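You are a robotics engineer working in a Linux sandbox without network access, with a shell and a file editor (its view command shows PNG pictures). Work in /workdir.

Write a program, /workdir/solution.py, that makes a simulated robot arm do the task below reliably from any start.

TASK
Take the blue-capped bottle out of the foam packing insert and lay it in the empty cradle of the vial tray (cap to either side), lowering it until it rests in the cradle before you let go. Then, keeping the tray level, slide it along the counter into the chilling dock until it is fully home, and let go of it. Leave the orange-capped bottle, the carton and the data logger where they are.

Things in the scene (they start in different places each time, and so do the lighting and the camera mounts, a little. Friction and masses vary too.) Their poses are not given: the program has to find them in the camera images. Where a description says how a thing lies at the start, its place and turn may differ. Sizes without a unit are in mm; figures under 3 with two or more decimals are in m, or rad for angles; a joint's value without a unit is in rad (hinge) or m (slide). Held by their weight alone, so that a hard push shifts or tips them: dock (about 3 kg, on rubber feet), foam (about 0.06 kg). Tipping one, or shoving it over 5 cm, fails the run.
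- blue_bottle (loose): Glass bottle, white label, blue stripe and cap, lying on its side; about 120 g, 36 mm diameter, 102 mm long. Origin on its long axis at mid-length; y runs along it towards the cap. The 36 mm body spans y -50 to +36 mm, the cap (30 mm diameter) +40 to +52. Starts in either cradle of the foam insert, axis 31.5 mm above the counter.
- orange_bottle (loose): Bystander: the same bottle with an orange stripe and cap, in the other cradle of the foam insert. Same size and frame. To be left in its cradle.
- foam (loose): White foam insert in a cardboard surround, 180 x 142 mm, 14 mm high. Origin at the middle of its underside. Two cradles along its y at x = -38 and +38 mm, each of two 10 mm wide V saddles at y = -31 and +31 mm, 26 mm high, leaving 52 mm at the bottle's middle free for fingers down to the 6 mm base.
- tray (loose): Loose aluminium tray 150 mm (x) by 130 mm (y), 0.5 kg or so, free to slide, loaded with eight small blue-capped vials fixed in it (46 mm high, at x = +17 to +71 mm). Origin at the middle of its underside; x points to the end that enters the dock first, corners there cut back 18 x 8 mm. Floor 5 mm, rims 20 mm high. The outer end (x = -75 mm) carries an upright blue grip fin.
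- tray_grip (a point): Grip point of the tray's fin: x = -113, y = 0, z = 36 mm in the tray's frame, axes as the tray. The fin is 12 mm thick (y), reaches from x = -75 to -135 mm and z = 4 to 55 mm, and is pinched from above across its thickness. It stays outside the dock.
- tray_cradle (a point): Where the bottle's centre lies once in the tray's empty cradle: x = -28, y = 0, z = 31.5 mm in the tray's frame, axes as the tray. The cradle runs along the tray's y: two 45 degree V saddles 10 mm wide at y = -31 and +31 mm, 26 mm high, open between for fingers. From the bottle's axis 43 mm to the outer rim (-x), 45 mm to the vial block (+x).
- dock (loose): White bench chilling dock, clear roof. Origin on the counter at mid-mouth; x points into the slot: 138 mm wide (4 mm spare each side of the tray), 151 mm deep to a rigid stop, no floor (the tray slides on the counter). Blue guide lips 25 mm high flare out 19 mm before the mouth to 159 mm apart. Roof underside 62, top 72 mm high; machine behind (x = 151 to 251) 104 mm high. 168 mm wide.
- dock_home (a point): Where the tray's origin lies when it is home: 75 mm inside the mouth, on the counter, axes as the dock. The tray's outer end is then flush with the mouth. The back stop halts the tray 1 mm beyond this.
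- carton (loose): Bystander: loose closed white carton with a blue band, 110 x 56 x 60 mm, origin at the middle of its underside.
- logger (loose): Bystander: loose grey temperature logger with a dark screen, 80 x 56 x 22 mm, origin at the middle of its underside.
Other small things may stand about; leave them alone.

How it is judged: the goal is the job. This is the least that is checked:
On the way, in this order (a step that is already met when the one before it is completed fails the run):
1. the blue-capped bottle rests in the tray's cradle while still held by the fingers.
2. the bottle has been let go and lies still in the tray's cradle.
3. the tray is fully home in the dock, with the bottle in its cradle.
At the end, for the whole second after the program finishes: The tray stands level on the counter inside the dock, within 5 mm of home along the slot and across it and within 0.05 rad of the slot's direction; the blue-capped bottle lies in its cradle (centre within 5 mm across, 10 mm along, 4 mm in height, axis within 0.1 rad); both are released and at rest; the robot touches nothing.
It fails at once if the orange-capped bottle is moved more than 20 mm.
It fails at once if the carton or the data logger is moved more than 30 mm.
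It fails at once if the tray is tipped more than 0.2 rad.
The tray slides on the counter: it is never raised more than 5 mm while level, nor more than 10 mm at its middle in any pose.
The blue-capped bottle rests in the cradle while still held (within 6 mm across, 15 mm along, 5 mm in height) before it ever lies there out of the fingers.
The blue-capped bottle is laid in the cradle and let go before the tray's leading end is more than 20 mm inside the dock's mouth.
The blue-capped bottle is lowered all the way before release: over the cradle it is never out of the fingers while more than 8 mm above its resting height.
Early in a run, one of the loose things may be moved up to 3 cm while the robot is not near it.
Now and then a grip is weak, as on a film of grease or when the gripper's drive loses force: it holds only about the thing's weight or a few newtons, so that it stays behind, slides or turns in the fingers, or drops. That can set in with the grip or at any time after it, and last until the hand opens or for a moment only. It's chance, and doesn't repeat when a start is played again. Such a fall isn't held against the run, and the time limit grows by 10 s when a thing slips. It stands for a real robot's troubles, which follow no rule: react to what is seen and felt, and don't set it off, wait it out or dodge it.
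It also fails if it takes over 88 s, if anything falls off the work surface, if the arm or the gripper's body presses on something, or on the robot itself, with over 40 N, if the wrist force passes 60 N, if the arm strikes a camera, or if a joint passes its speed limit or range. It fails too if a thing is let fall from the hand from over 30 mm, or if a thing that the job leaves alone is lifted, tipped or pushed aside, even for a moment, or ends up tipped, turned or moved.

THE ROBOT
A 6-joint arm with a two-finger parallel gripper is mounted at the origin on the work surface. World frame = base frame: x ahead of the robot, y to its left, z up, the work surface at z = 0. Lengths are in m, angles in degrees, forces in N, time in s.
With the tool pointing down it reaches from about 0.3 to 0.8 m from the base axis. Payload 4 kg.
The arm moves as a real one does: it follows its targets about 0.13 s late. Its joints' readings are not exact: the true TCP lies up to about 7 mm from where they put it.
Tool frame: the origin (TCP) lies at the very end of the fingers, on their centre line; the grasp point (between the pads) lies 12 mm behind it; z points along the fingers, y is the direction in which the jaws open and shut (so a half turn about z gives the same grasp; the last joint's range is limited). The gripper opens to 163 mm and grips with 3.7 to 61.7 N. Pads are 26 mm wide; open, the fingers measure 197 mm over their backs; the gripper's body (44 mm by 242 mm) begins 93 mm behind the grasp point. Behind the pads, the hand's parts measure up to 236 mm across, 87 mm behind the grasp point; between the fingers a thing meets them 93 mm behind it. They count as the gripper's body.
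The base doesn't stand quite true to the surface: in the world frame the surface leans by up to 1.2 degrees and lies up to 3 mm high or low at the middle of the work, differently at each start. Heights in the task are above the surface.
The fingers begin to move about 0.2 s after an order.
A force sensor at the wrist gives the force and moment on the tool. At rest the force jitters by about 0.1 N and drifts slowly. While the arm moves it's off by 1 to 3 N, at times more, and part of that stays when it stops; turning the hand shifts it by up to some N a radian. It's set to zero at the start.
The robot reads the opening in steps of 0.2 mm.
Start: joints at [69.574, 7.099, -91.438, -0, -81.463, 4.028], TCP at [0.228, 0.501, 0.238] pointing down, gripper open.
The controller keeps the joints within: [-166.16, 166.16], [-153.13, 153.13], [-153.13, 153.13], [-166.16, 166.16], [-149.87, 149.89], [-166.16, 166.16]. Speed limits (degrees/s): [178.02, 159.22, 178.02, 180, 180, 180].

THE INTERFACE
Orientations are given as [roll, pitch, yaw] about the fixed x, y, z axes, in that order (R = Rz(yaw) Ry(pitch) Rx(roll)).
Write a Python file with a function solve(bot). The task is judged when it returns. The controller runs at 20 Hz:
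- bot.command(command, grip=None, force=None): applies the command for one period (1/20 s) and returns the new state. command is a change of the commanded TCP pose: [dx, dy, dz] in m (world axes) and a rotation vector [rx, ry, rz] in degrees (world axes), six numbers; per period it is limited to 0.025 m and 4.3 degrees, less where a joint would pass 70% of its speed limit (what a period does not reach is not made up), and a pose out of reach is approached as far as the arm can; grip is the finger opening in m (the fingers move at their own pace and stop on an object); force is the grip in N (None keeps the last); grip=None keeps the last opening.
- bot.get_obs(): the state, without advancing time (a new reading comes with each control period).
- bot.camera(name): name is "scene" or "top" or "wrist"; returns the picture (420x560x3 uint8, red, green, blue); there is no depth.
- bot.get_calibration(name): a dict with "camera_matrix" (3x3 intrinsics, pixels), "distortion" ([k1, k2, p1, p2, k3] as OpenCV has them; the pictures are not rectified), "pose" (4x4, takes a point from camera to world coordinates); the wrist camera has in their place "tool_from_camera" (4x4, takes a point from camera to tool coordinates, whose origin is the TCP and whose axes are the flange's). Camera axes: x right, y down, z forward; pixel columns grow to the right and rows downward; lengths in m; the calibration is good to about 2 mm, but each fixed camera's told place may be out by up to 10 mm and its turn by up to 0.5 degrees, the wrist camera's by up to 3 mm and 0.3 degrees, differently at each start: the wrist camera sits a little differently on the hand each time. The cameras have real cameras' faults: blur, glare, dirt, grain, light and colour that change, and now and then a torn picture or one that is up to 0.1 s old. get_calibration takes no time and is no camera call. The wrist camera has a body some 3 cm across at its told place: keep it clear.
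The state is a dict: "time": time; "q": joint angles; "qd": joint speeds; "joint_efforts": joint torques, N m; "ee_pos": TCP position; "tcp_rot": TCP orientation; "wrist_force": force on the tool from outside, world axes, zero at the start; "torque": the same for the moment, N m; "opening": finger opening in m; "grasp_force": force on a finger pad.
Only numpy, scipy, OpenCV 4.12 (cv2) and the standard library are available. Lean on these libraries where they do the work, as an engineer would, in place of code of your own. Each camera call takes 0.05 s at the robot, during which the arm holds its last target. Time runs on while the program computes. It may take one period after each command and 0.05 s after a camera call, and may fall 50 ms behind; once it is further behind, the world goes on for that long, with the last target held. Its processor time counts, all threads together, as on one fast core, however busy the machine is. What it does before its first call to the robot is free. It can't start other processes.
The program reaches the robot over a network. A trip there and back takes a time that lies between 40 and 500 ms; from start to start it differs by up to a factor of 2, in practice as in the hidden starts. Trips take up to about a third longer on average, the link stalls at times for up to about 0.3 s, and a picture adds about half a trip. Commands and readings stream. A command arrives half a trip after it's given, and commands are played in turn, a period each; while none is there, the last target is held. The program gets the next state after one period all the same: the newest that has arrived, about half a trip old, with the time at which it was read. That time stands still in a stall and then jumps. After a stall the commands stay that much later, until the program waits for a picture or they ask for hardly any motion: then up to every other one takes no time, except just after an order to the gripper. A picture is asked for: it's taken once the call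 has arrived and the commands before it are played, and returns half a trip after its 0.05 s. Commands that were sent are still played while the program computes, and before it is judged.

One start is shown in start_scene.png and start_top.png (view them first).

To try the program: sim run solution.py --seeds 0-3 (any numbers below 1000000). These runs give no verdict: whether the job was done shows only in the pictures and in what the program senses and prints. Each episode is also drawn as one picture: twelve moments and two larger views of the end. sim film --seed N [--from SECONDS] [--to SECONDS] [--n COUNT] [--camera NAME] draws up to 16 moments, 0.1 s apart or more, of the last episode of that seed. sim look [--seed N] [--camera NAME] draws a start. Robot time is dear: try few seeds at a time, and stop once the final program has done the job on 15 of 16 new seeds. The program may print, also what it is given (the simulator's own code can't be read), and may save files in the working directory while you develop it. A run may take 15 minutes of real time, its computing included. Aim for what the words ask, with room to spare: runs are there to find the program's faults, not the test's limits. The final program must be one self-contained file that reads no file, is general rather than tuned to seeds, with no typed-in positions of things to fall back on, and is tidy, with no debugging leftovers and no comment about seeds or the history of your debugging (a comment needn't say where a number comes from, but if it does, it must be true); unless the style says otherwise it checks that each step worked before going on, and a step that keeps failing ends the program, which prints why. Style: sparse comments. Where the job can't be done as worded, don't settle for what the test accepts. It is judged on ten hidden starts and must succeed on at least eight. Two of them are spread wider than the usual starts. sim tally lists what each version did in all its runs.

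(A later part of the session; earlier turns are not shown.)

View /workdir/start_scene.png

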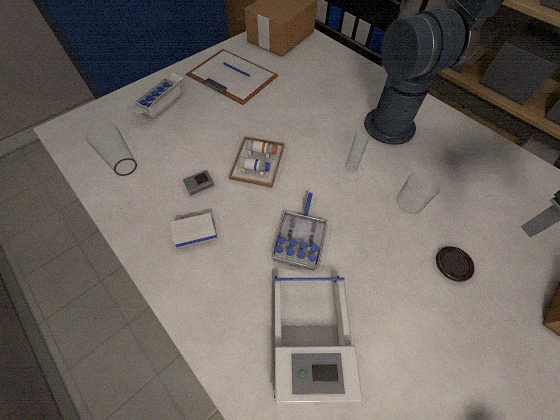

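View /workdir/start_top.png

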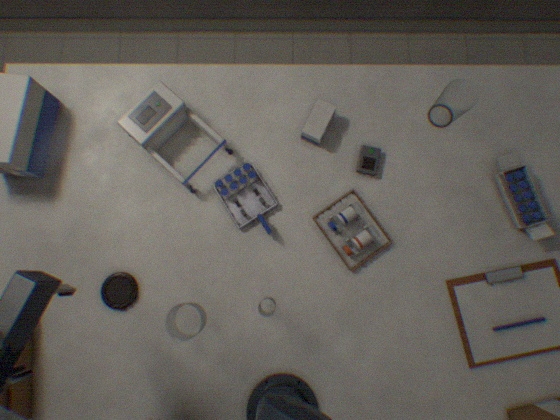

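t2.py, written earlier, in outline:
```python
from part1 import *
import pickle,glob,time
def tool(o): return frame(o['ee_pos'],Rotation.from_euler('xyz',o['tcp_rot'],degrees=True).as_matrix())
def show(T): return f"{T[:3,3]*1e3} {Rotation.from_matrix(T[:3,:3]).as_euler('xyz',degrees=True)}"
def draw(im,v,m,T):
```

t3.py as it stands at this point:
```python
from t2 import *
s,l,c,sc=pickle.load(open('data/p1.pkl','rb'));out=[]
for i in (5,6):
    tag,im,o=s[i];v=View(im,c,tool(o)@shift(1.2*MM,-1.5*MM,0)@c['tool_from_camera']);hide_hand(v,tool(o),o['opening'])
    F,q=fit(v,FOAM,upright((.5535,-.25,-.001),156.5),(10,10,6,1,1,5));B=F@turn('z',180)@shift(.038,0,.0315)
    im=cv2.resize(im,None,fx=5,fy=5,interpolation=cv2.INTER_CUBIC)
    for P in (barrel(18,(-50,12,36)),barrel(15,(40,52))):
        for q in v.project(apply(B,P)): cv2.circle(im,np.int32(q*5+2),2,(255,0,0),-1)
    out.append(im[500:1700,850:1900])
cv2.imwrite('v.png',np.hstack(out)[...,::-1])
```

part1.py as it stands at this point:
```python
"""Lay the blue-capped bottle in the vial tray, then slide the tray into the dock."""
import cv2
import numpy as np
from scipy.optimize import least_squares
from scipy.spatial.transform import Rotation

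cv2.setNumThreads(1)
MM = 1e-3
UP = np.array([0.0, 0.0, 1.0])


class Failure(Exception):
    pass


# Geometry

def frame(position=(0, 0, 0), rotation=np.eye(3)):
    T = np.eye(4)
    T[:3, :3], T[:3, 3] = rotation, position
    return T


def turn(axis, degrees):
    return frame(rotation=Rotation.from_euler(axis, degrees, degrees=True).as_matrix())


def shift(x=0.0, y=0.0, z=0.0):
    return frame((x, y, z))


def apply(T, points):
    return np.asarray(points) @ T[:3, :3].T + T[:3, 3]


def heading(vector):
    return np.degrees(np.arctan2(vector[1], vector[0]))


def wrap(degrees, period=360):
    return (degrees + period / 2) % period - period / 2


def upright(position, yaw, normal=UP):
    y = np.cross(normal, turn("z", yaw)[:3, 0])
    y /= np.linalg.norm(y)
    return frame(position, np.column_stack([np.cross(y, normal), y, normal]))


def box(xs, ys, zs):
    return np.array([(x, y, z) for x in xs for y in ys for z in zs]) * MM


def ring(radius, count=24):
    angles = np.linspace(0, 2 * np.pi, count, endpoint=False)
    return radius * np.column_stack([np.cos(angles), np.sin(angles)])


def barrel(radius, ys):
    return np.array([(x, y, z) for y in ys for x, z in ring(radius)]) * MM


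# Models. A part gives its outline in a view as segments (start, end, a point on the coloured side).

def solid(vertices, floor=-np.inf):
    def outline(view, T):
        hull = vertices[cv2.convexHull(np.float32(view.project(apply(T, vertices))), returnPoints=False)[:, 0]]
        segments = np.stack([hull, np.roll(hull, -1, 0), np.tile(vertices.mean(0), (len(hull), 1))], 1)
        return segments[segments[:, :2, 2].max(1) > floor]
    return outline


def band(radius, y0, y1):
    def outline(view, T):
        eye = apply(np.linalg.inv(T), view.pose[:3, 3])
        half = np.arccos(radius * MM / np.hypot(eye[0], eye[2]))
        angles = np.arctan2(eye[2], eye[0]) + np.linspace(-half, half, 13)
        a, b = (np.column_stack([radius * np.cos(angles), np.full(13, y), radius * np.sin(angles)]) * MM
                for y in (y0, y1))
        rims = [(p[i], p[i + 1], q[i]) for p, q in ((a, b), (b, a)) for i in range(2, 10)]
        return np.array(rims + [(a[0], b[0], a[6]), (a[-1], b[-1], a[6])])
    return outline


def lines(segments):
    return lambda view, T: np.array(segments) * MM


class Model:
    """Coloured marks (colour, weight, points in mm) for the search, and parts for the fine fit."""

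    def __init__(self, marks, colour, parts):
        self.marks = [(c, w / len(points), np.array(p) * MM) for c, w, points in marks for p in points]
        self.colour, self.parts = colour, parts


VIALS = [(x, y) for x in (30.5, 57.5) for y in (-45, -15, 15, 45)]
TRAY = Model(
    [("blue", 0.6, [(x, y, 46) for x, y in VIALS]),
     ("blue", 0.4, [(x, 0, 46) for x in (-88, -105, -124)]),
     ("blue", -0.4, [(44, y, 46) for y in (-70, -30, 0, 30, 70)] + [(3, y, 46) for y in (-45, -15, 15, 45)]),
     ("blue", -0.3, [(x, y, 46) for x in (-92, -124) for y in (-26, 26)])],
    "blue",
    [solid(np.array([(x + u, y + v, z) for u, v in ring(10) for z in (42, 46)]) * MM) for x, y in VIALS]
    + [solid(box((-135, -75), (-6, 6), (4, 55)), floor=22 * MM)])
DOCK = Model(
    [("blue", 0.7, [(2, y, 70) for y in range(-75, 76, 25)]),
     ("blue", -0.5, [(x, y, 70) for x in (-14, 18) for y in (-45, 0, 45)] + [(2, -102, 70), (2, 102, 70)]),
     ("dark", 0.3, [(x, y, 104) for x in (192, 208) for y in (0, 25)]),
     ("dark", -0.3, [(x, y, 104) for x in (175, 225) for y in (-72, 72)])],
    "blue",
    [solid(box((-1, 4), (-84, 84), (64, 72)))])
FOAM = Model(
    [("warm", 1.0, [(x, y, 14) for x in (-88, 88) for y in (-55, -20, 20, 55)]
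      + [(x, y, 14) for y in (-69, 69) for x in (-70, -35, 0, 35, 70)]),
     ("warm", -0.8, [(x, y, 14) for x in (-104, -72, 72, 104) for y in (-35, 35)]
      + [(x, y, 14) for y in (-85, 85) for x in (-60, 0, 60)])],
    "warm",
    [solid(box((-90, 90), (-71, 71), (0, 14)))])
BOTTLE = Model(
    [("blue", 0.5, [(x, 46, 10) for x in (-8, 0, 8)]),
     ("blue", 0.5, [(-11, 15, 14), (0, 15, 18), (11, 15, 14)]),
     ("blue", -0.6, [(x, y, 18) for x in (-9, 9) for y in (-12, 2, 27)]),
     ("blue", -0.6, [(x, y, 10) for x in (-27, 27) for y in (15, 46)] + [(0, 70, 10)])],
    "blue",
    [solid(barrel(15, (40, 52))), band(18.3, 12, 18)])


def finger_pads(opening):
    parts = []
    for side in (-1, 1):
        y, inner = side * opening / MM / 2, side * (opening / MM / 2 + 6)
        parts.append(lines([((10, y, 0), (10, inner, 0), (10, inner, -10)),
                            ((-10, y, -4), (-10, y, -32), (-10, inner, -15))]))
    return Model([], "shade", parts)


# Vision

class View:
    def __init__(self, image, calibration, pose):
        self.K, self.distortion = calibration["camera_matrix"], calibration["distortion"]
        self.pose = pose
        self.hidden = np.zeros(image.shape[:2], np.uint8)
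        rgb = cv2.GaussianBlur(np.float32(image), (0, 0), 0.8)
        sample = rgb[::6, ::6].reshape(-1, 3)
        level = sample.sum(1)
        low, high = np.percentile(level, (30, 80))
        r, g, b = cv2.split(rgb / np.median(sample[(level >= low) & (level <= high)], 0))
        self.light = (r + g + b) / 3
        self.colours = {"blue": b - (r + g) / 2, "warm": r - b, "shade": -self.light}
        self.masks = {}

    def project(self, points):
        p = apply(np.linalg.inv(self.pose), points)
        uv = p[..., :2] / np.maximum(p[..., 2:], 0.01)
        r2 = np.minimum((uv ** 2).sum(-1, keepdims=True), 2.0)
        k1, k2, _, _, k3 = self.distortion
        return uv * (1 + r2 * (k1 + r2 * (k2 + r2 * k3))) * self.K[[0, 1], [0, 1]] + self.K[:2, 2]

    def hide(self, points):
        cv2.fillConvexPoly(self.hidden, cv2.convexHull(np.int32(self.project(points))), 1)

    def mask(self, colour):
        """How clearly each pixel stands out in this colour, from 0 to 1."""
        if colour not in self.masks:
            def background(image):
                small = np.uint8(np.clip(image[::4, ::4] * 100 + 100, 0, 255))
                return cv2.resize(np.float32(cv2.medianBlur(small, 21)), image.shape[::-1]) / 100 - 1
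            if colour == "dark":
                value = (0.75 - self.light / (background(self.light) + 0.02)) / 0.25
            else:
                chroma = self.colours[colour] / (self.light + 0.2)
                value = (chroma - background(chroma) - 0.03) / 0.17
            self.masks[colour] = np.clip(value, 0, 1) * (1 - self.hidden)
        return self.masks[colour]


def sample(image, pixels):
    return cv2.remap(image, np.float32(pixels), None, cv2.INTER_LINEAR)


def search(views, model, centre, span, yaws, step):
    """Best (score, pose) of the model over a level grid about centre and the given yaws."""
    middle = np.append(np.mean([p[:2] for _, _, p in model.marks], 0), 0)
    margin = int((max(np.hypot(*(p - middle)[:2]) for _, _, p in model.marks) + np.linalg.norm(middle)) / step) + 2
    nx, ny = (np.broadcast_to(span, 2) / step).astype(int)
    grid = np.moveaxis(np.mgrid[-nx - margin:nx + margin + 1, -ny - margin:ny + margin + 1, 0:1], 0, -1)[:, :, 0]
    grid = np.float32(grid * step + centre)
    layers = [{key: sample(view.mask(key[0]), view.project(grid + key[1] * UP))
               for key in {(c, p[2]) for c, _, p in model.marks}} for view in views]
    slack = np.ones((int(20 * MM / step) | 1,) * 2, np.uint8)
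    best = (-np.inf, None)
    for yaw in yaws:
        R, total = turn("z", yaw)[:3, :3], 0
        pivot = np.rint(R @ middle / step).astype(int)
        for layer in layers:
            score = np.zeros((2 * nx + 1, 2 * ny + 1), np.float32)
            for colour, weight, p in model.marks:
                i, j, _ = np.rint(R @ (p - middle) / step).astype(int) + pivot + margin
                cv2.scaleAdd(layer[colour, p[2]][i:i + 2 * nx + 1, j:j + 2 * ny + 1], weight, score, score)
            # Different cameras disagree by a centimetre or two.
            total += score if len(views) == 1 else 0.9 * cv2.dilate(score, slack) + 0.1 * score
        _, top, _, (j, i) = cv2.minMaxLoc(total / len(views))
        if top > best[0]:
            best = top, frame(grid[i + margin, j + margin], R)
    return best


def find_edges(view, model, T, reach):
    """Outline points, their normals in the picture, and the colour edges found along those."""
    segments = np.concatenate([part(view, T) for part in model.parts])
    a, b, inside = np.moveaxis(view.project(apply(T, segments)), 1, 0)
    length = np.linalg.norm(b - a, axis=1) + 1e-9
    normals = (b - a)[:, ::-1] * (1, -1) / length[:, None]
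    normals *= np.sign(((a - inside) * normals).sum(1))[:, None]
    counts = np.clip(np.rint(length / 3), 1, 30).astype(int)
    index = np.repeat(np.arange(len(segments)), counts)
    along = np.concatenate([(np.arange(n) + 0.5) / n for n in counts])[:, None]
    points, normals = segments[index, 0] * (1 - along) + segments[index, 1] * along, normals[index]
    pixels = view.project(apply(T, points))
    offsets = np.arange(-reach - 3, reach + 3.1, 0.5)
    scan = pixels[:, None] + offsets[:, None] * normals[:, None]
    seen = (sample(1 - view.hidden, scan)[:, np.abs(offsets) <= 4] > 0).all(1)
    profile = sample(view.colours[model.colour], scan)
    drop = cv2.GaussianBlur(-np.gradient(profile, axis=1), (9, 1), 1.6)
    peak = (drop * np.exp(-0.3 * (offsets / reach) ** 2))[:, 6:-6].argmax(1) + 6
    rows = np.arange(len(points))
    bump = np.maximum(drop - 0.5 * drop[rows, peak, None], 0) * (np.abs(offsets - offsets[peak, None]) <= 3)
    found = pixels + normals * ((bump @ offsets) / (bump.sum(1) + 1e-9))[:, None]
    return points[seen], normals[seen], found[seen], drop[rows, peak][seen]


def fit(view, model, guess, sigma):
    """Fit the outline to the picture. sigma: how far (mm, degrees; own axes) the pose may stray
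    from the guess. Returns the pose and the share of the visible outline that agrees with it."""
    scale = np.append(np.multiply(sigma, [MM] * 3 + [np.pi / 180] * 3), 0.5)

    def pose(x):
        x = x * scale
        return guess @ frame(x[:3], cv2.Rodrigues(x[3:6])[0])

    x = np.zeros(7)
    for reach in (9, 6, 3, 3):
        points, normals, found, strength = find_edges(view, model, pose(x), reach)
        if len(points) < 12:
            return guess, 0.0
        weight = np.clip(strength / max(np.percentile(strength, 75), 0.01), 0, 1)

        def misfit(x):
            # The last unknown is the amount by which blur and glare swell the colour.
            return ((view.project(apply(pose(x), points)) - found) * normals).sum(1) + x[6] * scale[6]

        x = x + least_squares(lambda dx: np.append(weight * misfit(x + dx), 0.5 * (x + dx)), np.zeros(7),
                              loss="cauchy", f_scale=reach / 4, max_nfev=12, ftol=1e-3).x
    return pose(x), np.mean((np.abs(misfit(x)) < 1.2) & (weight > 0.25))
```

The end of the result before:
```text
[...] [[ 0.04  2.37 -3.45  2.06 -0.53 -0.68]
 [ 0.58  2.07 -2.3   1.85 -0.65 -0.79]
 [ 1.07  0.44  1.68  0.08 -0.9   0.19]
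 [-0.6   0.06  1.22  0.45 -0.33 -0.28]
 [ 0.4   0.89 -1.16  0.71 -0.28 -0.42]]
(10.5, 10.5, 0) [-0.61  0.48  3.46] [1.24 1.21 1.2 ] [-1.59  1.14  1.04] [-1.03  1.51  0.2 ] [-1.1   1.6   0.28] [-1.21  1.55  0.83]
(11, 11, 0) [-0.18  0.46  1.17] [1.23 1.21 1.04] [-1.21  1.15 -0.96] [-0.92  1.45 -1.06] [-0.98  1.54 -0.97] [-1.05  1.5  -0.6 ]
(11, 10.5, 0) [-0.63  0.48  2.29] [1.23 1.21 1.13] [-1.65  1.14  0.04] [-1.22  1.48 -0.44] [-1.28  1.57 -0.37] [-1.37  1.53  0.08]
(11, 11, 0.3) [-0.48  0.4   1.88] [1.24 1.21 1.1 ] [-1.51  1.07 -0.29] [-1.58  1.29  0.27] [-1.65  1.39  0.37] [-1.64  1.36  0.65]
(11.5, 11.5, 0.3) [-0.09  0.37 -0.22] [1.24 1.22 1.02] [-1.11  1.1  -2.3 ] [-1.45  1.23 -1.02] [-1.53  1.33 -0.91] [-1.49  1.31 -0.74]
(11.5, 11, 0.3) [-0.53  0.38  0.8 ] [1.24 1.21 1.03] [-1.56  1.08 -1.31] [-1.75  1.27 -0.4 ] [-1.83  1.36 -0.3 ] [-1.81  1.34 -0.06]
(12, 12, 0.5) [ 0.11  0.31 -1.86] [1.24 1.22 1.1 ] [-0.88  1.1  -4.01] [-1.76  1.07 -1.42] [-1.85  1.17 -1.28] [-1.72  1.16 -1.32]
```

```bash
cd /workdir; cat > t3.py <<'E'
from t2 import *
s,l,c,sc=pickle.load(open('data/p1.pkl','rb'));out=[]
caps=Model([],'blue',[solid(np.array([(x+u,y+v,z) for u,v in ring(10) for z in(44.8,46)])*MM) for x in (30,57) for y in(-45,-15,15,45)])
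for i in (0,1,2,3,4):
    tag,im,o=s[i];v=View(im,c,tool(o)@shift(1.1*MM,-1.3*MM,1*MM)@c['tool_from_camera']);hide_hand(v,tool(o),o['opening'])
    F,q=fit(v,caps,upright((.535,.168,.001),53.4),(3,3,3,1,1,1));print(show(F),q)
    if i==2: F=Fp
    Fp=F
    im=cv2.resize(im,None,fx=6,fy=6,interpolation=cv2.INTER_CUBIC)
    for q in v.project(apply(F,np.vstack([box((-135,-75),(-6,6),(4,20,55)),box((-75,),(-65,-30,30,65),(20,))]))): cv2.circle(im,np.int32(q*6+2.5),3,(255,0,0),-1)
    u,w=np.int32(v.project(apply(F,(-.1,0,.03)))*6);im=cv2.copyMakeBorder(im,400,400,400,400,0)
    out.append(im[w:w+800,u:u+800])
cv2.imwrite('v.png',np.vstack([np.hstack(out[:3]),np.hstack(out[3:]+[out[0]*0])])[...,::-1])
E
python3 t3.py
```

View /workdir/v.png

```text
[534.19 168.09   0.11] [ 0.79 -0.08 53.16] 1.0
[535.58 167.94  -0.29] [ 0.13 -1.06 53.2 ] 0.9855769230769231
[535. 168.   1.] [ 0.   0.  53.4] 0.0
[535.08 166.71   0.81] [ 0.4   0.32 53.18] 1.0
[535.02 167.45  -0.49] [ 0.63  0.16 53.18] 0.9540816326530612
```

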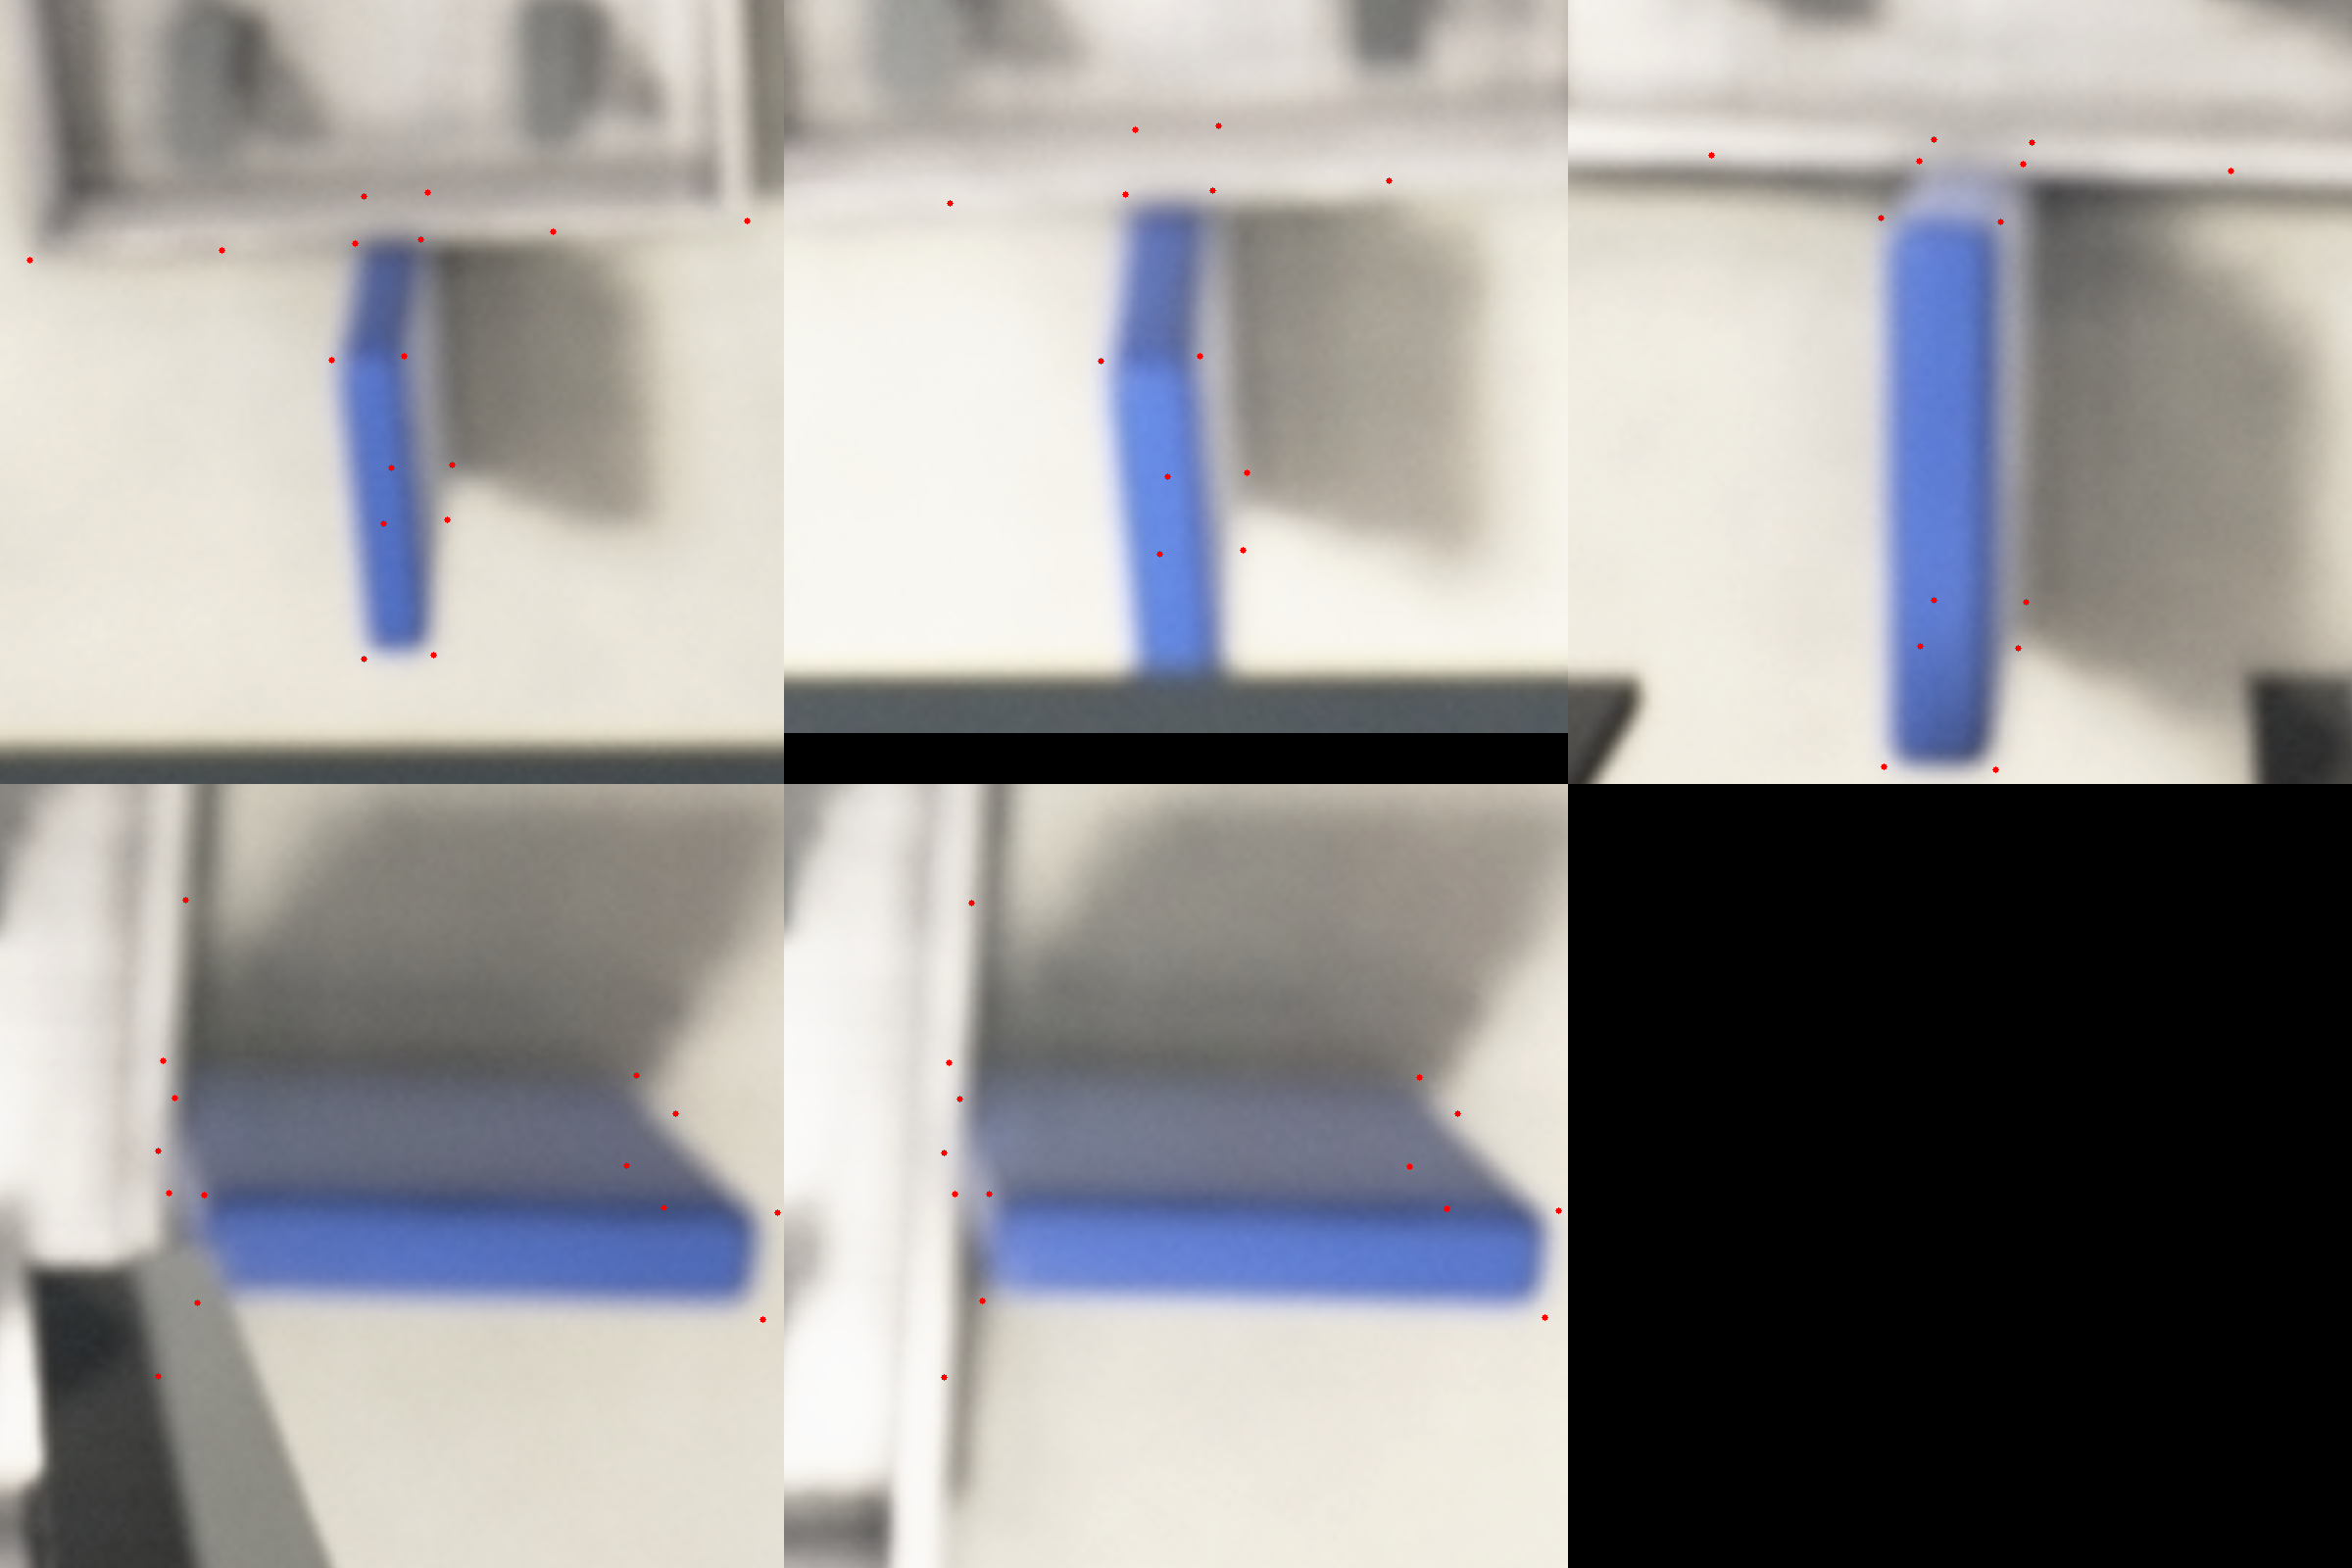

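```bash
cd /workdir; python3 - <<'E'
s=open('part1.py').read()
s=s.replace('''def solid(vertices, floor=-np.inf):
    def outline(view, T):
        hull = vertices[cv2.convexHull(np.float32(view.project(apply(T, vertices))), returnPoints=False)[:, 0]]
        segments = np.stack([hull, np.roll(hull, -1, 0), np.tile(vertices.mean(0), (len(hull), 1))], 1)
        return segments[segments[:, :2, 2].max(1) > floor]
    return outline
''','''def solid(vertices):
    def outline(view, T):
        hull = vertices[cv2.convexHull(np.float32(view.project(apply(T, vertices))), returnPoints=False)[:, 0]]
        return np.stack([hull, np.roll(hull, -1, 0), np.tile(vertices.mean(0), (len(hull), 1))], 1)
    return outline
''')
s=s.replace('''def lines(segments):''','''def cap(radius, y0, y1):
    end_on, from_behind = solid(barrel(radius, (y0, y1))), band(radius, y0, y1)
    return lambda view, T: (end_on if apply(np.linalg.inv(T), view.pose[:3, 3])[1] > y0 * MM else from_behind)(view, T)


def lines(segments):''')
s=s.replace('for z in (42, 46)]','for z in (44.8, 46)]')
s=s.replace('''    + [solid(box((-135, -75), (-6, 6), (4, 55)), floor=22 * MM)])''','''    + [lines([((-131, y, 54.5), (-79, y, 54.5), (-105, 0, 54.5)) for y in (-5, 5)])])''')
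s=s.replace('''     ("blue", -0.3, [(x, y, 46) for x in (-92, -124) for y in (-26, 26)])],''','''     ("blue", -0.4, [(x, y, 46) for x in (-92, -124) for y in (-26, 26)]
      + [(x, y, 46) for x in (30.5, 57.5) for y in (-75, 75)])],''')
s=s.replace('''[(-11, 15, 14), (0, 15, 18), (11, 15, 14)]''','''[(-11, 10, 14), (0, 10, 18), (11, 10, 14)]''')
s=s.replace('''for y in (-12, 2, 27)]''','''for y in (-16, -3, 23)]''').replace('for y in (15, 46)]','for y in (10, 46)]')
s=s.replace('[solid(barrel(15, (40, 52))), band(18.3, 12, 18)]','[cap(14.3, 40, 52), band(18, 7, 13.2)]')
s=s.replace('''        y, inner = side * opening / MM / 2, side * (opening / MM / 2 + 6)
        parts.append(lines([((10, y, 0), (10, inner, 0), (10, inner, -10)),
                            ((-10, y, -4), (-10, y, -32), (-10, inner, -15))]))''','''        face, near, far = side * (opening / MM / 2 + np.array([0.1, 3, 7]))
        parts.append(lines([((11.3, near, 0), (11.3, far, 0), (11.3, far, -10)),
                            ((-11.3, face, -4), (-11.3, face, -32), (-11.3, far, -15))]))''')
s=s.replace('''            self.masks[colour] = np.clip(value, 0, 1) * (1 - self.hidden)
        return self.masks[colour]''','''            self.masks[colour] = np.clip(value, 0, 1)
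        return np.where(self.hidden, np.float32(0.3), self.masks[colour])''')
s=s.replace("counts = np.clip(np.rint(length / 3), 1, 30)","counts = np.clip(np.rint(length / 2.5), 1, 30)")
s=s.replace("        self.pose = pose\n","        self.pose, self.from_world = pose, np.linalg.inv(pose)\n").replace("apply(np.linalg.inv(self.pose), points)","apply(self.from_world, points)")
open('part1.py','w').write(s)
E
cat > part2.py <<'E'


class Counter:
    """The counter's plane in the arm's coordinates, fitted to the things seen standing on it."""

    def __init__(self):
        self.rows, self.values = [np.diag([1 / 0.015, 1 / 0.015, 1 / 0.02])], [np.zeros(3)]
        self.plane = np.zeros(3)

    def add(self, T):
        weights = np.array([1 / 0.012, 1 / 0.012, 1 / 0.0015])
        self.rows.append(np.array([[1, 0, 0], [0, 1, 0], [T[0, 3], T[1, 3], 1]]) * weights[:, None])
        self.values.append(np.append(-T[:2, 2] / T[2, 2], T[2, 3]) * weights)
        self.plane = np.linalg.lstsq(np.vstack(self.rows), np.concatenate(self.values), rcond=None)[0]

    def normal(self):
        normal = np.append(-self.plane[:2], 1)
        return normal / np.linalg.norm(normal)

    def level(self, T):
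        return upright(T[:3, 3], heading(T[:3, 0]), self.normal())

    def under(self, T, height=0.0):
        return upright((*T[:2, 3], self.plane @ (*T[:2, 3], 1) + height), heading(T[:3, 0]), self.normal())


# Motion

class Arm:
    PERIOD = 0.05

    def __init__(self, bot):
        self.bot, self.state = bot, bot.get_obs()
        self.target = self.pose()

    def pose(self):
        rotation = Rotation.from_euler("xyz", self.state["tcp_rot"], degrees=True)
        return frame(self.state["ee_pos"], rotation.as_matrix())

    def step(self, target=None, grip=None, force=None):
        target = self.target if target is None else target
        self.state = self.bot.command(np.concatenate(difference(self.target, target)), grip=grip, force=force)
        self.target = target

    def wait(self, seconds, until=lambda: False):
        end = self.state["time"] + seconds
        while self.state["time"] < end:
            self.step()
            if until():
                return True
        return False

    def path(self, goal, speed, spin=70, ramp=0.35):
        start = self.target
        offset, rotation = difference(start, goal)
        cruise = max(np.linalg.norm(offset) / speed, np.linalg.norm(rotation) / spin, 0.1)
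        pace = np.convolve(np.ones(int(np.ceil(cruise / self.PERIOD))),
                           np.hanning(int(ramp / self.PERIOD) + 3)[1:-1])
        for s in np.cumsum(pace) / pace.sum():
            yield frame(start[:3, 3] + s * offset,
                        Rotation.from_rotvec(s * rotation, degrees=True).as_matrix() @ start[:3, :3])

    def move(self, goal, speed=0.35, stop=lambda: False, **options):
        """Returns False if stop() ended the move early."""
        for target in self.path(goal, speed, **options):
            self.step(target)
            if stop():
                return False
        return True

    def still(self):
        return np.abs(self.state["qd"]).max() < 0.6

    def settle(self, stop=lambda: False):
        def arrived():
            offset, rotation = difference(self.pose(), self.target)
            return self.still() and np.linalg.norm(offset) < 3 * MM and np.linalg.norm(rotation) < 0.5
        self.wait(1.6, lambda: stop() or arrived())
        return not stop()

    def rest_force(self, periods=4):
        readings = []
        for _ in range(periods):
            self.step()
            readings.append(self.state["wrist_force"])
        return np.mean(readings, 0)

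    def force_since(self, rest):
        return self.state["wrist_force"] - rest

    def open_to(self, opening):
        self.step(grip=opening)
        return self.wait(2.5, lambda: abs(self.state["opening"] - opening) < 1.5 * MM)

    def close(self, force):
        self.step(grip=0.0, force=force)
        widths = [self.state["opening"]]

        def stopped():
            widths.append(self.state["opening"])
            return len(widths) > 6 and np.ptp(widths[-5:]) < 0.3 * MM and widths[-1] < widths[0] - 2 * MM
        self.wait(2.5, stopped)
        return self.state["opening"]

    def wrist_angle(self, T):
        """About where the last joint stands with the tool at T."""
        return wrap(heading(T[:3, 3]) - 4 - heading(T[:3, 0]))

    def travel(self, goal, clearance):
        """Up, across and down, turning the hand the way that keeps its last joint in range."""
        if self.target[2, 3] < clearance - 5 * MM:
            self.move(shift(z=clearance - self.target[2, 3]) @ self.target, 0.2)
        above = shift(z=max(clearance - goal[2, 3], 0)) @ goal
        start = self.target
        swing = (wrap(heading(above[:3, 3]) - heading(start[:3, 3]))
                 - (self.wrist_angle(above) - self.wrist_angle(start)))
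        if abs(swing) > 170:
            self.move(frame((start[:3, 3] + above[:3, 3]) / 2, (turn("z", swing / 2) @ start)[:3, :3]))
        self.move(above)
        if above[2, 3] > goal[2, 3]:
            self.move(goal, 0.2)


def difference(a, b):
    return b[:3, 3] - a[:3, 3], Rotation.from_matrix(b[:3, :3] @ a[:3, :3].T).as_rotvec(degrees=True)


def apart(a, b):
    return np.linalg.norm(a[:3, 3] - b[:3, 3])


# The job

DOWN = turn("x", 180)
CRADLE = shift(-28 * MM, 0, 31.5 * MM)
HOME = 75 * MM
FIN_GRIP = shift(-113 * MM, 0, 17 * MM) @ DOWN
BOTTLE_DEPTH = 15 * MM
BOTTLE_FORCE, FIN_FORCE = 25, 45
WIDE, NARROW = 0.16, 46 * MM
CLEAR, CARRY = 0.125, 0.082
GOOD_FIT = 0.6


class Job:
    def __init__(self, bot):
        self.bot, self.arm, self.counter = bot, Arm(bot), Counter()
        self.optics = bot.get_calibration("wrist")
        self.mount = np.array(self.optics["tool_from_camera"])
        self.tray = self.dock = self.foam = self.bottle = None

    def say(self, text):
        print(f"{self.arm.state['time']:5.1f} s  {text}")

    # Looking

    def fixed_views(self):
        calibrations = {name: self.bot.get_calibration(name) for name in ("top", "scene")}
        return [View(self.bot.camera(name), c, np.array(c["pose"])) for name, c in calibrations.items()]

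    def wrist_view(self):
        """A picture from the hand at rest in free space, with the hand itself masked out."""
        self.arm.settle()
        image = self.bot.camera("wrist")
        self.arm.state = self.bot.get_obs()
        tool = self.arm.target = self.arm.pose()
        view = View(image, self.optics, tool @ self.mount)
        half = self.arm.state["opening"] / MM / 2
        for side in (-1, 1):
            view.hide(apply(tool, np.vstack([box((-12, 13), (side * half, side * (half + 15)), (0,)),
                                             box((-12, 15), (side * half, side * (half + 24)), (-100,))])))
        view.hide(apply(tool, box((-60, 23), (-125, 125), (-104,))))
        return view

    def calibrate_mount(self):
        for _ in range(3):
            view = View(self.bot.camera("wrist"), self.optics, self.mount)
            error, quality = fit(view, finger_pads(self.arm.state["opening"]), np.eye(4), (2, 2, 1.5, 0.01, 0.01, 0.1))
            if quality > 0.7 and np.linalg.norm(error[:3, 3]) < 7 * MM:
                self.mount = np.linalg.inv(error) @ self.mount
                return
        self.say("fingers not seen clearly; using the wrist camera's told mount")

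    def survey(self):
        for _ in range(3):
            views = self.fixed_views()
            found = [search(views, model, (0.55, 0, 0), (0.35, 0.6), np.arange(0, turns, 5), 4 * MM)
                     for model, turns in ((TRAY, 360), (DOCK, 360), (FOAM, 180))]
            if min(score for score, _ in found) > 0.35:
                self.tray, self.dock, self.foam = (T for _, T in found)
                return
        raise Failure("tray, dock and foam not all found by the fixed cameras")

    def locate(self, view, model, near):
        """Pose of a thing standing on the counter, or None. It may have moved since it was last seen."""
        start = self.counter.under(near)
        _, rough = search([view], model, start[:3, 3], 55 * MM, heading(near[:3, 0]) + np.arange(-24, 25, 2), 2 * MM)
        tilt = 0.15 if model is DOCK else 0.6
        T, quality = fit(view, model, self.counter.under(rough), (8, 8, 5, tilt, tilt, 4))
        return T if quality > GOOD_FIT else None

    def locate_bottle(self, view, centre, span, yaws):
        score, rough = search([view], BOTTLE, centre, span, yaws, 2 * MM)
        if score < 0.4:
            return None
        T, quality = fit(view, BOTTLE, self.counter.level(rough), (8, 8, 6, 4, 0.01, 8))
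        return T if quality > GOOD_FIT else None

    def observe(self, what, measure):
        """Repeat a measurement, shifting the camera a little in case dirt or glare is in the way."""
        home = self.arm.target
        for x, y in ((0, 0), (0, 0), (-20, 20), (-10, -20), (15, 0)):
            if x or y:
                self.arm.move(home @ shift(x * MM, y * MM, -15 * MM), 0.15)
            result = measure(self.wrist_view())
            if result is not None:
                return result
        raise Failure(f"cannot make out {what}")

    def measure_foam(self, view):
        foam = self.locate(view, FOAM, self.foam)
        if foam is None:
            return None
        seats = [foam @ shift(x * MM, 0, 31.5 * MM) @ turn("z", flip) for x in (-38, 38) for flip in (0, 180)]
        scores = [search([view], BOTTLE, T[:3, 3], 10 * MM, [heading(T[:3, 0])], 2 * MM) for T in seats]
        best = int(np.argmax([score for score, _ in scores]))
        along = apply(np.linalg.inv(seats[best]), scores[best][1][:3, 3])[1]
        bottle, quality = fit(view, BOTTLE, seats[best] @ shift(y=along), (0.5, 5, 0.3, 0.1, 0.01, 0.2))
        if scores[best][0] < 0.4 or quality < 0.4:
            return None
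        self.counter.add(foam)
        self.foam = foam
        return bottle

    def measure_grip(self, view, expected):
        """The held bottle's pose in the tool frame; it can only have slid or turned about the jaw axis."""
        tool = self.arm.pose()
        T, quality = fit(view, BOTTLE, tool @ expected, (0.7, 3, 2, 1.5, 0.01, 0.5))
        self.say(f"grip {quality:.2f} {apply(np.linalg.inv(tool @ expected), T[:3, 3]) / MM} {difference(tool @ expected, T)[1]}")
        return np.linalg.inv(tool) @ T if quality > GOOD_FIT else None

    # The bottle

    def grasp_for(self, bottle):
        """The tool pose, of the two possible, that leaves the last joint nearest mid-range."""
        base = self.counter.level(bottle) @ shift(z=-BOTTLE_DEPTH)
        return min((base @ turn("z", a) @ DOWN for a in (-90, 90)), key=lambda T: abs(self.arm.wrist_angle(T)))

    def holding_bottle(self):
        return 33 * MM < self.arm.state["opening"] < 40 * MM

    def approach_foam(self):
        over = self.grasp_for(self.foam @ shift(z=0.16)) @ shift(x=-40 * MM)
        self.arm.travel(over, CLEAR)
        self.bottle = self.observe("the blue-capped bottle in the foam", self.measure_foam)
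        self.arm.step(grip=58 * MM)
        self.arm.move(self.grasp_for(self.bottle) @ shift(-10 * MM, 0, -60 * MM), 0.2)
        self.bottle = self.observe("the blue-capped bottle in the foam", self.measure_foam)

    def reach_down(self, goal):
        """Lower the open fingers around something; back out and return False if they meet anything."""
        arm = self.arm
        start = goal @ shift(z=apply(np.linalg.inv(goal), arm.target[:3, 3])[2])
        arm.move(start, 0.1)
        rest = arm.rest_force()

        def bumped():
            return np.linalg.norm(arm.force_since(rest)) > 8

        if arm.move(goal, 0.04, bumped) and arm.settle(bumped):
            return True
        arm.move(start, 0.15, ramp=0.1)
        return False

    def pick(self):
        """Returns the bottle's pose in the tool frame, or None if it is not in the hand."""
        arm = self.arm
        grasp = self.grasp_for(self.bottle)
        if not self.reach_down(grasp):
            return None
        arm.close(BOTTLE_FORCE)
        held = np.linalg.inv(arm.pose()) @ self.bottle
        held[1, 3] = 0
        if self.holding_bottle():
            lift = self.counter.under(grasp, CARRY)[2, 3] - grasp[2, 3]
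            arm.move(grasp @ shift(z=-lift), 0.08, lambda: not self.holding_bottle())
            arm.settle()
        return held if self.holding_bottle() else None

    def tool_over_cradle(self, held):
        seat = self.counter.level(self.tray) @ CRADLE
        return min((seat @ turn("z", a) @ np.linalg.inv(held) for a in (0, 180)),
                   key=lambda T: abs(self.arm.wrist_angle(T)))

    def place(self, held):
        """Carry the bottle to the tray and seat it. False if it left the fingers on the way."""
        arm = self.arm

        def lost():
            return not self.holding_bottle()

        goal = self.tool_over_cradle(held)
        over = goal @ shift(-25 * MM, 0, BOTTLE_DEPTH - 31.5 * MM + 2 * 0 - (CARRY - 31.5 * MM) + 0 * MM)
        over = shift(z=self.counter.under(over, CARRY)[2, 3] - over[2, 3]) @ over
        if not arm.move(over, 0.18, lost, spin=45, ramp=0.6):
            return False

        def measure(view):
            if lost():
                return ()
            grip = self.measure_grip(view, held)
            view.hide(apply(arm.pose() @ held, barrel(20, (-52, 54))))
            tray = self.locate(view, TRAY, self.tray)
            return None if grip is None or tray is None else (grip, tray)

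        seen = self.observe("the tray and the held bottle", measure)
        if not seen:
            return False
        held, self.tray = seen
        self.counter.add(self.tray)
        goal = self.tool_over_cradle(held)
        arm.move(shift(z=arm.target[2, 3] - goal[2, 3]) @ goal, 0.1)
        if not (arm.move(shift(z=6 * MM) @ goal, 0.05, lost) and arm.settle(lost)):
            return False
        rest = arm.rest_force()
        arm.move(shift(z=-5 * MM) @ goal, 0.004, lambda: lost() or arm.force_since(rest)[2] > 3, ramp=0.1)
        self.say(f"touch {arm.force_since(rest)} at {(arm.pose()[2, 3] - goal[2, 3]) / MM:.1f} cmd {(arm.target[2, 3] - goal[2, 3]) / MM:.1f}")
        arm.move(shift(z=arm.pose()[2, 3] - arm.target[2, 3]) @ arm.target, 0.02, ramp=0.1)
        arm.wait(0.8)
        self.say(f"rest {arm.force_since(rest)}")
        if lost():
            return False
        arm.open_to(NARROW)
        return True

    # The tray

    def inspect(self):
        """Look down on tray and dock together, and see where the bottle lies."""
        self.arm.travel(shift(z=max(CARRY - self.arm.target[2, 3], 0)) @ self.arm.target, CARRY)
        self.arm.step(grip=WIDE)
        depth = apply(np.linalg.inv(self.dock), self.tray[:3, 3])[0]
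        front, rear = max(depth + 0.07, 0.015), depth - 0.135
        height = max((front - rear) / 0.92 - 0.11, 0.15)
        self.arm.travel(self.counter.under(self.dock) @ shift(front - 0.115, 0, height) @ DOWN, CARRY)

        def measure(view):
            dock = self.locate(view, DOCK, self.dock)
            if dock is None:
                return None
            view.hide(apply(dock, box((-3, 6), (-86, 86), (62, 72))))
            tray = self.locate(view, TRAY, self.tray)
            if tray is None:
                return None
            seat = tray @ CRADLE
            yaws = heading(seat[:3, 0]) + np.array([0, 180])
            return dock, tray, self.locate_bottle(view, seat[:3, 3], 16 * MM, yaws)

        self.dock, self.tray, self.bottle = self.observe("the tray and the dock", measure)
        self.counter.add(self.tray)
        self.counter.add(self.dock)
        self.say(f"tray in dock {self.tray_in_dock()} plane {self.counter.plane}")
        if self.bottle is not None:
            self.say(f"bottle {apply(np.linalg.inv(self.tray @ CRADLE), self.bottle[:3, 3]) / MM}")

    def tray_in_dock(self):
        T = np.linalg.inv(self.counter.level(self.dock)) @ self.tray
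        return T[0, 3], T[1, 3], heading(T[:3, 0])

    def slide(self, goal, speed, rest, width, limit):
        """Slide the pinched tray, yielding to upward and sideways loads. Returns what ended the move."""
        arm = self.arm
        give = np.zeros(3)
        for target in arm.path(goal, speed, spin=12):
            axes = target[:3, :3]
            force = arm.force_since(rest) @ axes
            give[1] += 0.02 * MM * np.clip(force[1] - np.clip(force[1], -5, 5), -10, 10)
            give[2] += 0.02 * MM * np.clip(force[2] - np.clip(force[2], -2, 2), -10, 10)
            arm.step(target @ shift(*give))
            if abs(arm.state["opening"] - width) > 1.5 * MM:
                return "slipped"
            if -force[0] > limit or np.linalg.norm(force) > 30:
                return "blocked"
        self.say(f"give {give / MM}")
        return "arrived"

    def push_home(self):
        arm = self.arm
        tray = self.counter.level(self.tray)
        arm.step(grip=50 * MM)
        arm.travel(tray @ shift(z=55 * MM) @ FIN_GRIP, CLEAR)
        arm.settle()
        arm.target = arm.pose()
        if not self.reach_down(tray @ FIN_GRIP):
            return
        rest = arm.rest_force()
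        width = arm.close(FIN_FORCE)
        self.say(f"fin {width / MM:.1f} {arm.force_since(rest)}")
        dock = self.counter.level(self.dock)
        start = apply(np.linalg.inv(dock), tray[:3, 3])
        dock = dock @ shift(z=start[2])

        def slide_to(depth, speed, limit):
            goal = dock @ shift(depth) @ FIN_GRIP
            rise = apply(np.linalg.inv(goal), arm.target[:3, 3])[2]
            return self.slide(goal @ shift(z=rise), speed, rest, width, limit)

        outcome = "arrived" if 9 * MM < width < 15 * MM else "slipped"
        if outcome == "arrived" and start[0] < -HOME:
            outcome = slide_to(min(start[0], -0.115), 0.03, 15)
        if outcome == "arrived" and start[0] < HOME - 6 * MM:
            outcome = slide_to(HOME - 6 * MM, 0.035, 15)
        if outcome == "arrived":
            arm.settle()
            outcome = slide_to(HOME + 7 * MM, 0.004, 9)
        self.say(f"{outcome} {apply(np.linalg.inv(dock), (arm.pose() @ np.linalg.inv(FIN_GRIP))[:3, 3]) / MM} {arm.force_since(rest) @ arm.target[:3, :3]}")
        if outcome == "blocked":
            arm.move(arm.pose(), 0.05, ramp=0.1)
        arm.settle()
        self.tray = arm.pose() @ np.linalg.inv(FIN_GRIP)
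        arm.open_to(40 * MM)

    def run(self):
        self.calibrate_mount()
        self.survey()
        self.approach_foam()
        held = self.pick()
        if held is None or not self.place(held):
            raise Failure("lost")
        self.inspect()
        self.push_home()
        self.inspect()


def solve(bot):
    try:
        Job(bot).run()
    except Failure as reason:
        print(f"Gave up: {reason}")
E
cat > wrap.py <<'E'


import pickle as _pk
np.set_printoptions(precision=3, suppress=True, linewidth=200)
_solve = solve
class _Spy:
    def __init__(s, bot): s.b, s.log, s.shots, s.cmd = bot, [], [], np.zeros(6)
    def get_obs(s): return s.b.get_obs()
    def get_calibration(s, n): return s.b.get_calibration(n)
    def command(s, c, grip=None, force=None):
        o = s.b.command(c, grip=grip, force=force); s.cmd = s.cmd + c; s.log.append((s.cmd, grip, o)); return o
    def camera(s, n):
        im = s.b.camera(n); s.shots.append((n, im, s.b.get_obs())); return im
_fits = []
_fit = fit
def fit(view, model, guess, sigma):
    T, q = _fit(view, model, guess, sigma)
    name = {id(TRAY): 'TRAY', id(DOCK): 'DOCK', id(FOAM): 'FOAM', id(BOTTLE): 'BOTTLE'}.get(id(model), 'pads')
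    _fits.append((len(_spy.shots) - 1, name, view.pose, np.packbits(view.hidden), guess, sigma, T, q))
    if _VERBOSE or q < 0.75: print('      fit', len(_spy.shots) - 1, name, round(q, 2), T[:3, 3] * 1e3, Rotation.from_matrix(T[:3, :3]).as_euler('xyz', degrees=True))
    return T, q
def solve(bot):
    global _spy
    _spy = _Spy(bot)
    cal = {n: bot.get_calibration(n) for n in ('top', 'scene', 'wrist')}
    key = '%08d' % (abs(cal['top']['pose'][0, 3]) * 1e7); print('key', key)
    try: _solve(_spy)
    finally: _pk.dump(dict(log=_spy.log, shots=_spy.shots, cal=cal, fits=_fits), open(f'data/run_{key}.pkl', 'wb'))
E
cat > mk.sh <<'E'
cat part1.py part2.py > solution.py; (cat solution.py wrap.py; echo "_VERBOSE = ${1:-0}") > dev.py
E
sh mk.sh 1; sim run dev.py --seeds 0
```

```text
seed 0: ran (44.6 s, 1.22 s of it while the program computed)
  peaks (forces smoothed over 0.04 s; joint_speed as a share of its limit): {'wrist_N': 14.94, 'joint_speed': 0.38}
  printed:
    key 03507839
          fit 0 pads 1.0 [-1.408  1.212 -0.586] [ 0.     0.    -0.104]
          fit 3 FOAM 1.0 [ 553.504 -251.942   -2.   ] [ -0.641  -0.606 156.382]
          fit 3 BOTTLE 0.91 [ 588.602 -267.256   29.214] [  0.675   0.606 -23.578]
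          fit 4 FOAM 0.93 [ 554.09  -251.758   -2.823] [ -0.662   0.001 156.372]
          fit 4 BOTTLE 0.91 [ 589.678 -265.383   25.228] [  0.632  -0.003 -23.412]
          fit 5 BOTTLE 0.91 [502.069 163.138  98.598] [-0.19  -0.533 55.092]
     14.7 s  grip 0.91 [ 0.218  0.407 -0.023] [-0.29  -0.414  0.115]
          fit 5 TRAY 0.94 [534.879 166.119   0.324] [ 0.756  0.516 53.244]
     19.5 s  touch [0.376 1.208 3.658] at -1.1 cmd -2.4
     20.5 s  rest [-0.769  1.423 11.851]
          fit 6 DOCK 1.0 [637.126 236.445  -0.198] [ 0.451 -0.089 45.576]
          fit 6 TRAY 1.0 [534.143 166.848   0.322] [ 0.361 -0.081 52.941]
          fit 6 BOTTLE 1.0 [517.085 143.322  28.333] [ 1.256 -0.148 52.966]
     24.6 s  tray in dock (np.float64(-0.12178919762610102), np.float64(0.024836633803857644), np.float64(7.365219615218013)) plane [-0.005  0.006  0.002]
     24.6 s  bottle [-1.015 -0.388 -3.445]
     30.0 s  fin 11.9 [ 0.538 -0.195  0.15 ]
     31.0 s  give [0. 0. 0.]
     36.8 s  give [ 0.     0.    -0.415]
     39.6 s  blocked [76.001 -0.258  0.876] [-10.598   0.457  -5.251]
          fit 7 DOCK 0.99 [636.108 236.612   2.991] [ 0.437 -0.054 45.772]
          fit 7 TRAY 1.0 [687.898 289.839   1.421] [ 0.928  0.174 45.659]
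          fit 7 BOTTLE 1.0 [669.345 268.667  29.625] [ 2.595 -0.056 45.623]
     43.0 s  tray in dock (np.float64(0.07426119419827149), np.float64(2.51043832538711e-06), np.float64(-0.11457974438929533)) plane [-0.005  0.008  0.002]
     43.0 s  bottle [-0.194 -1.073 -3.36 ]
seed 0 drawn, picture: /workdir/pics/film_19_0.png
1 run
```

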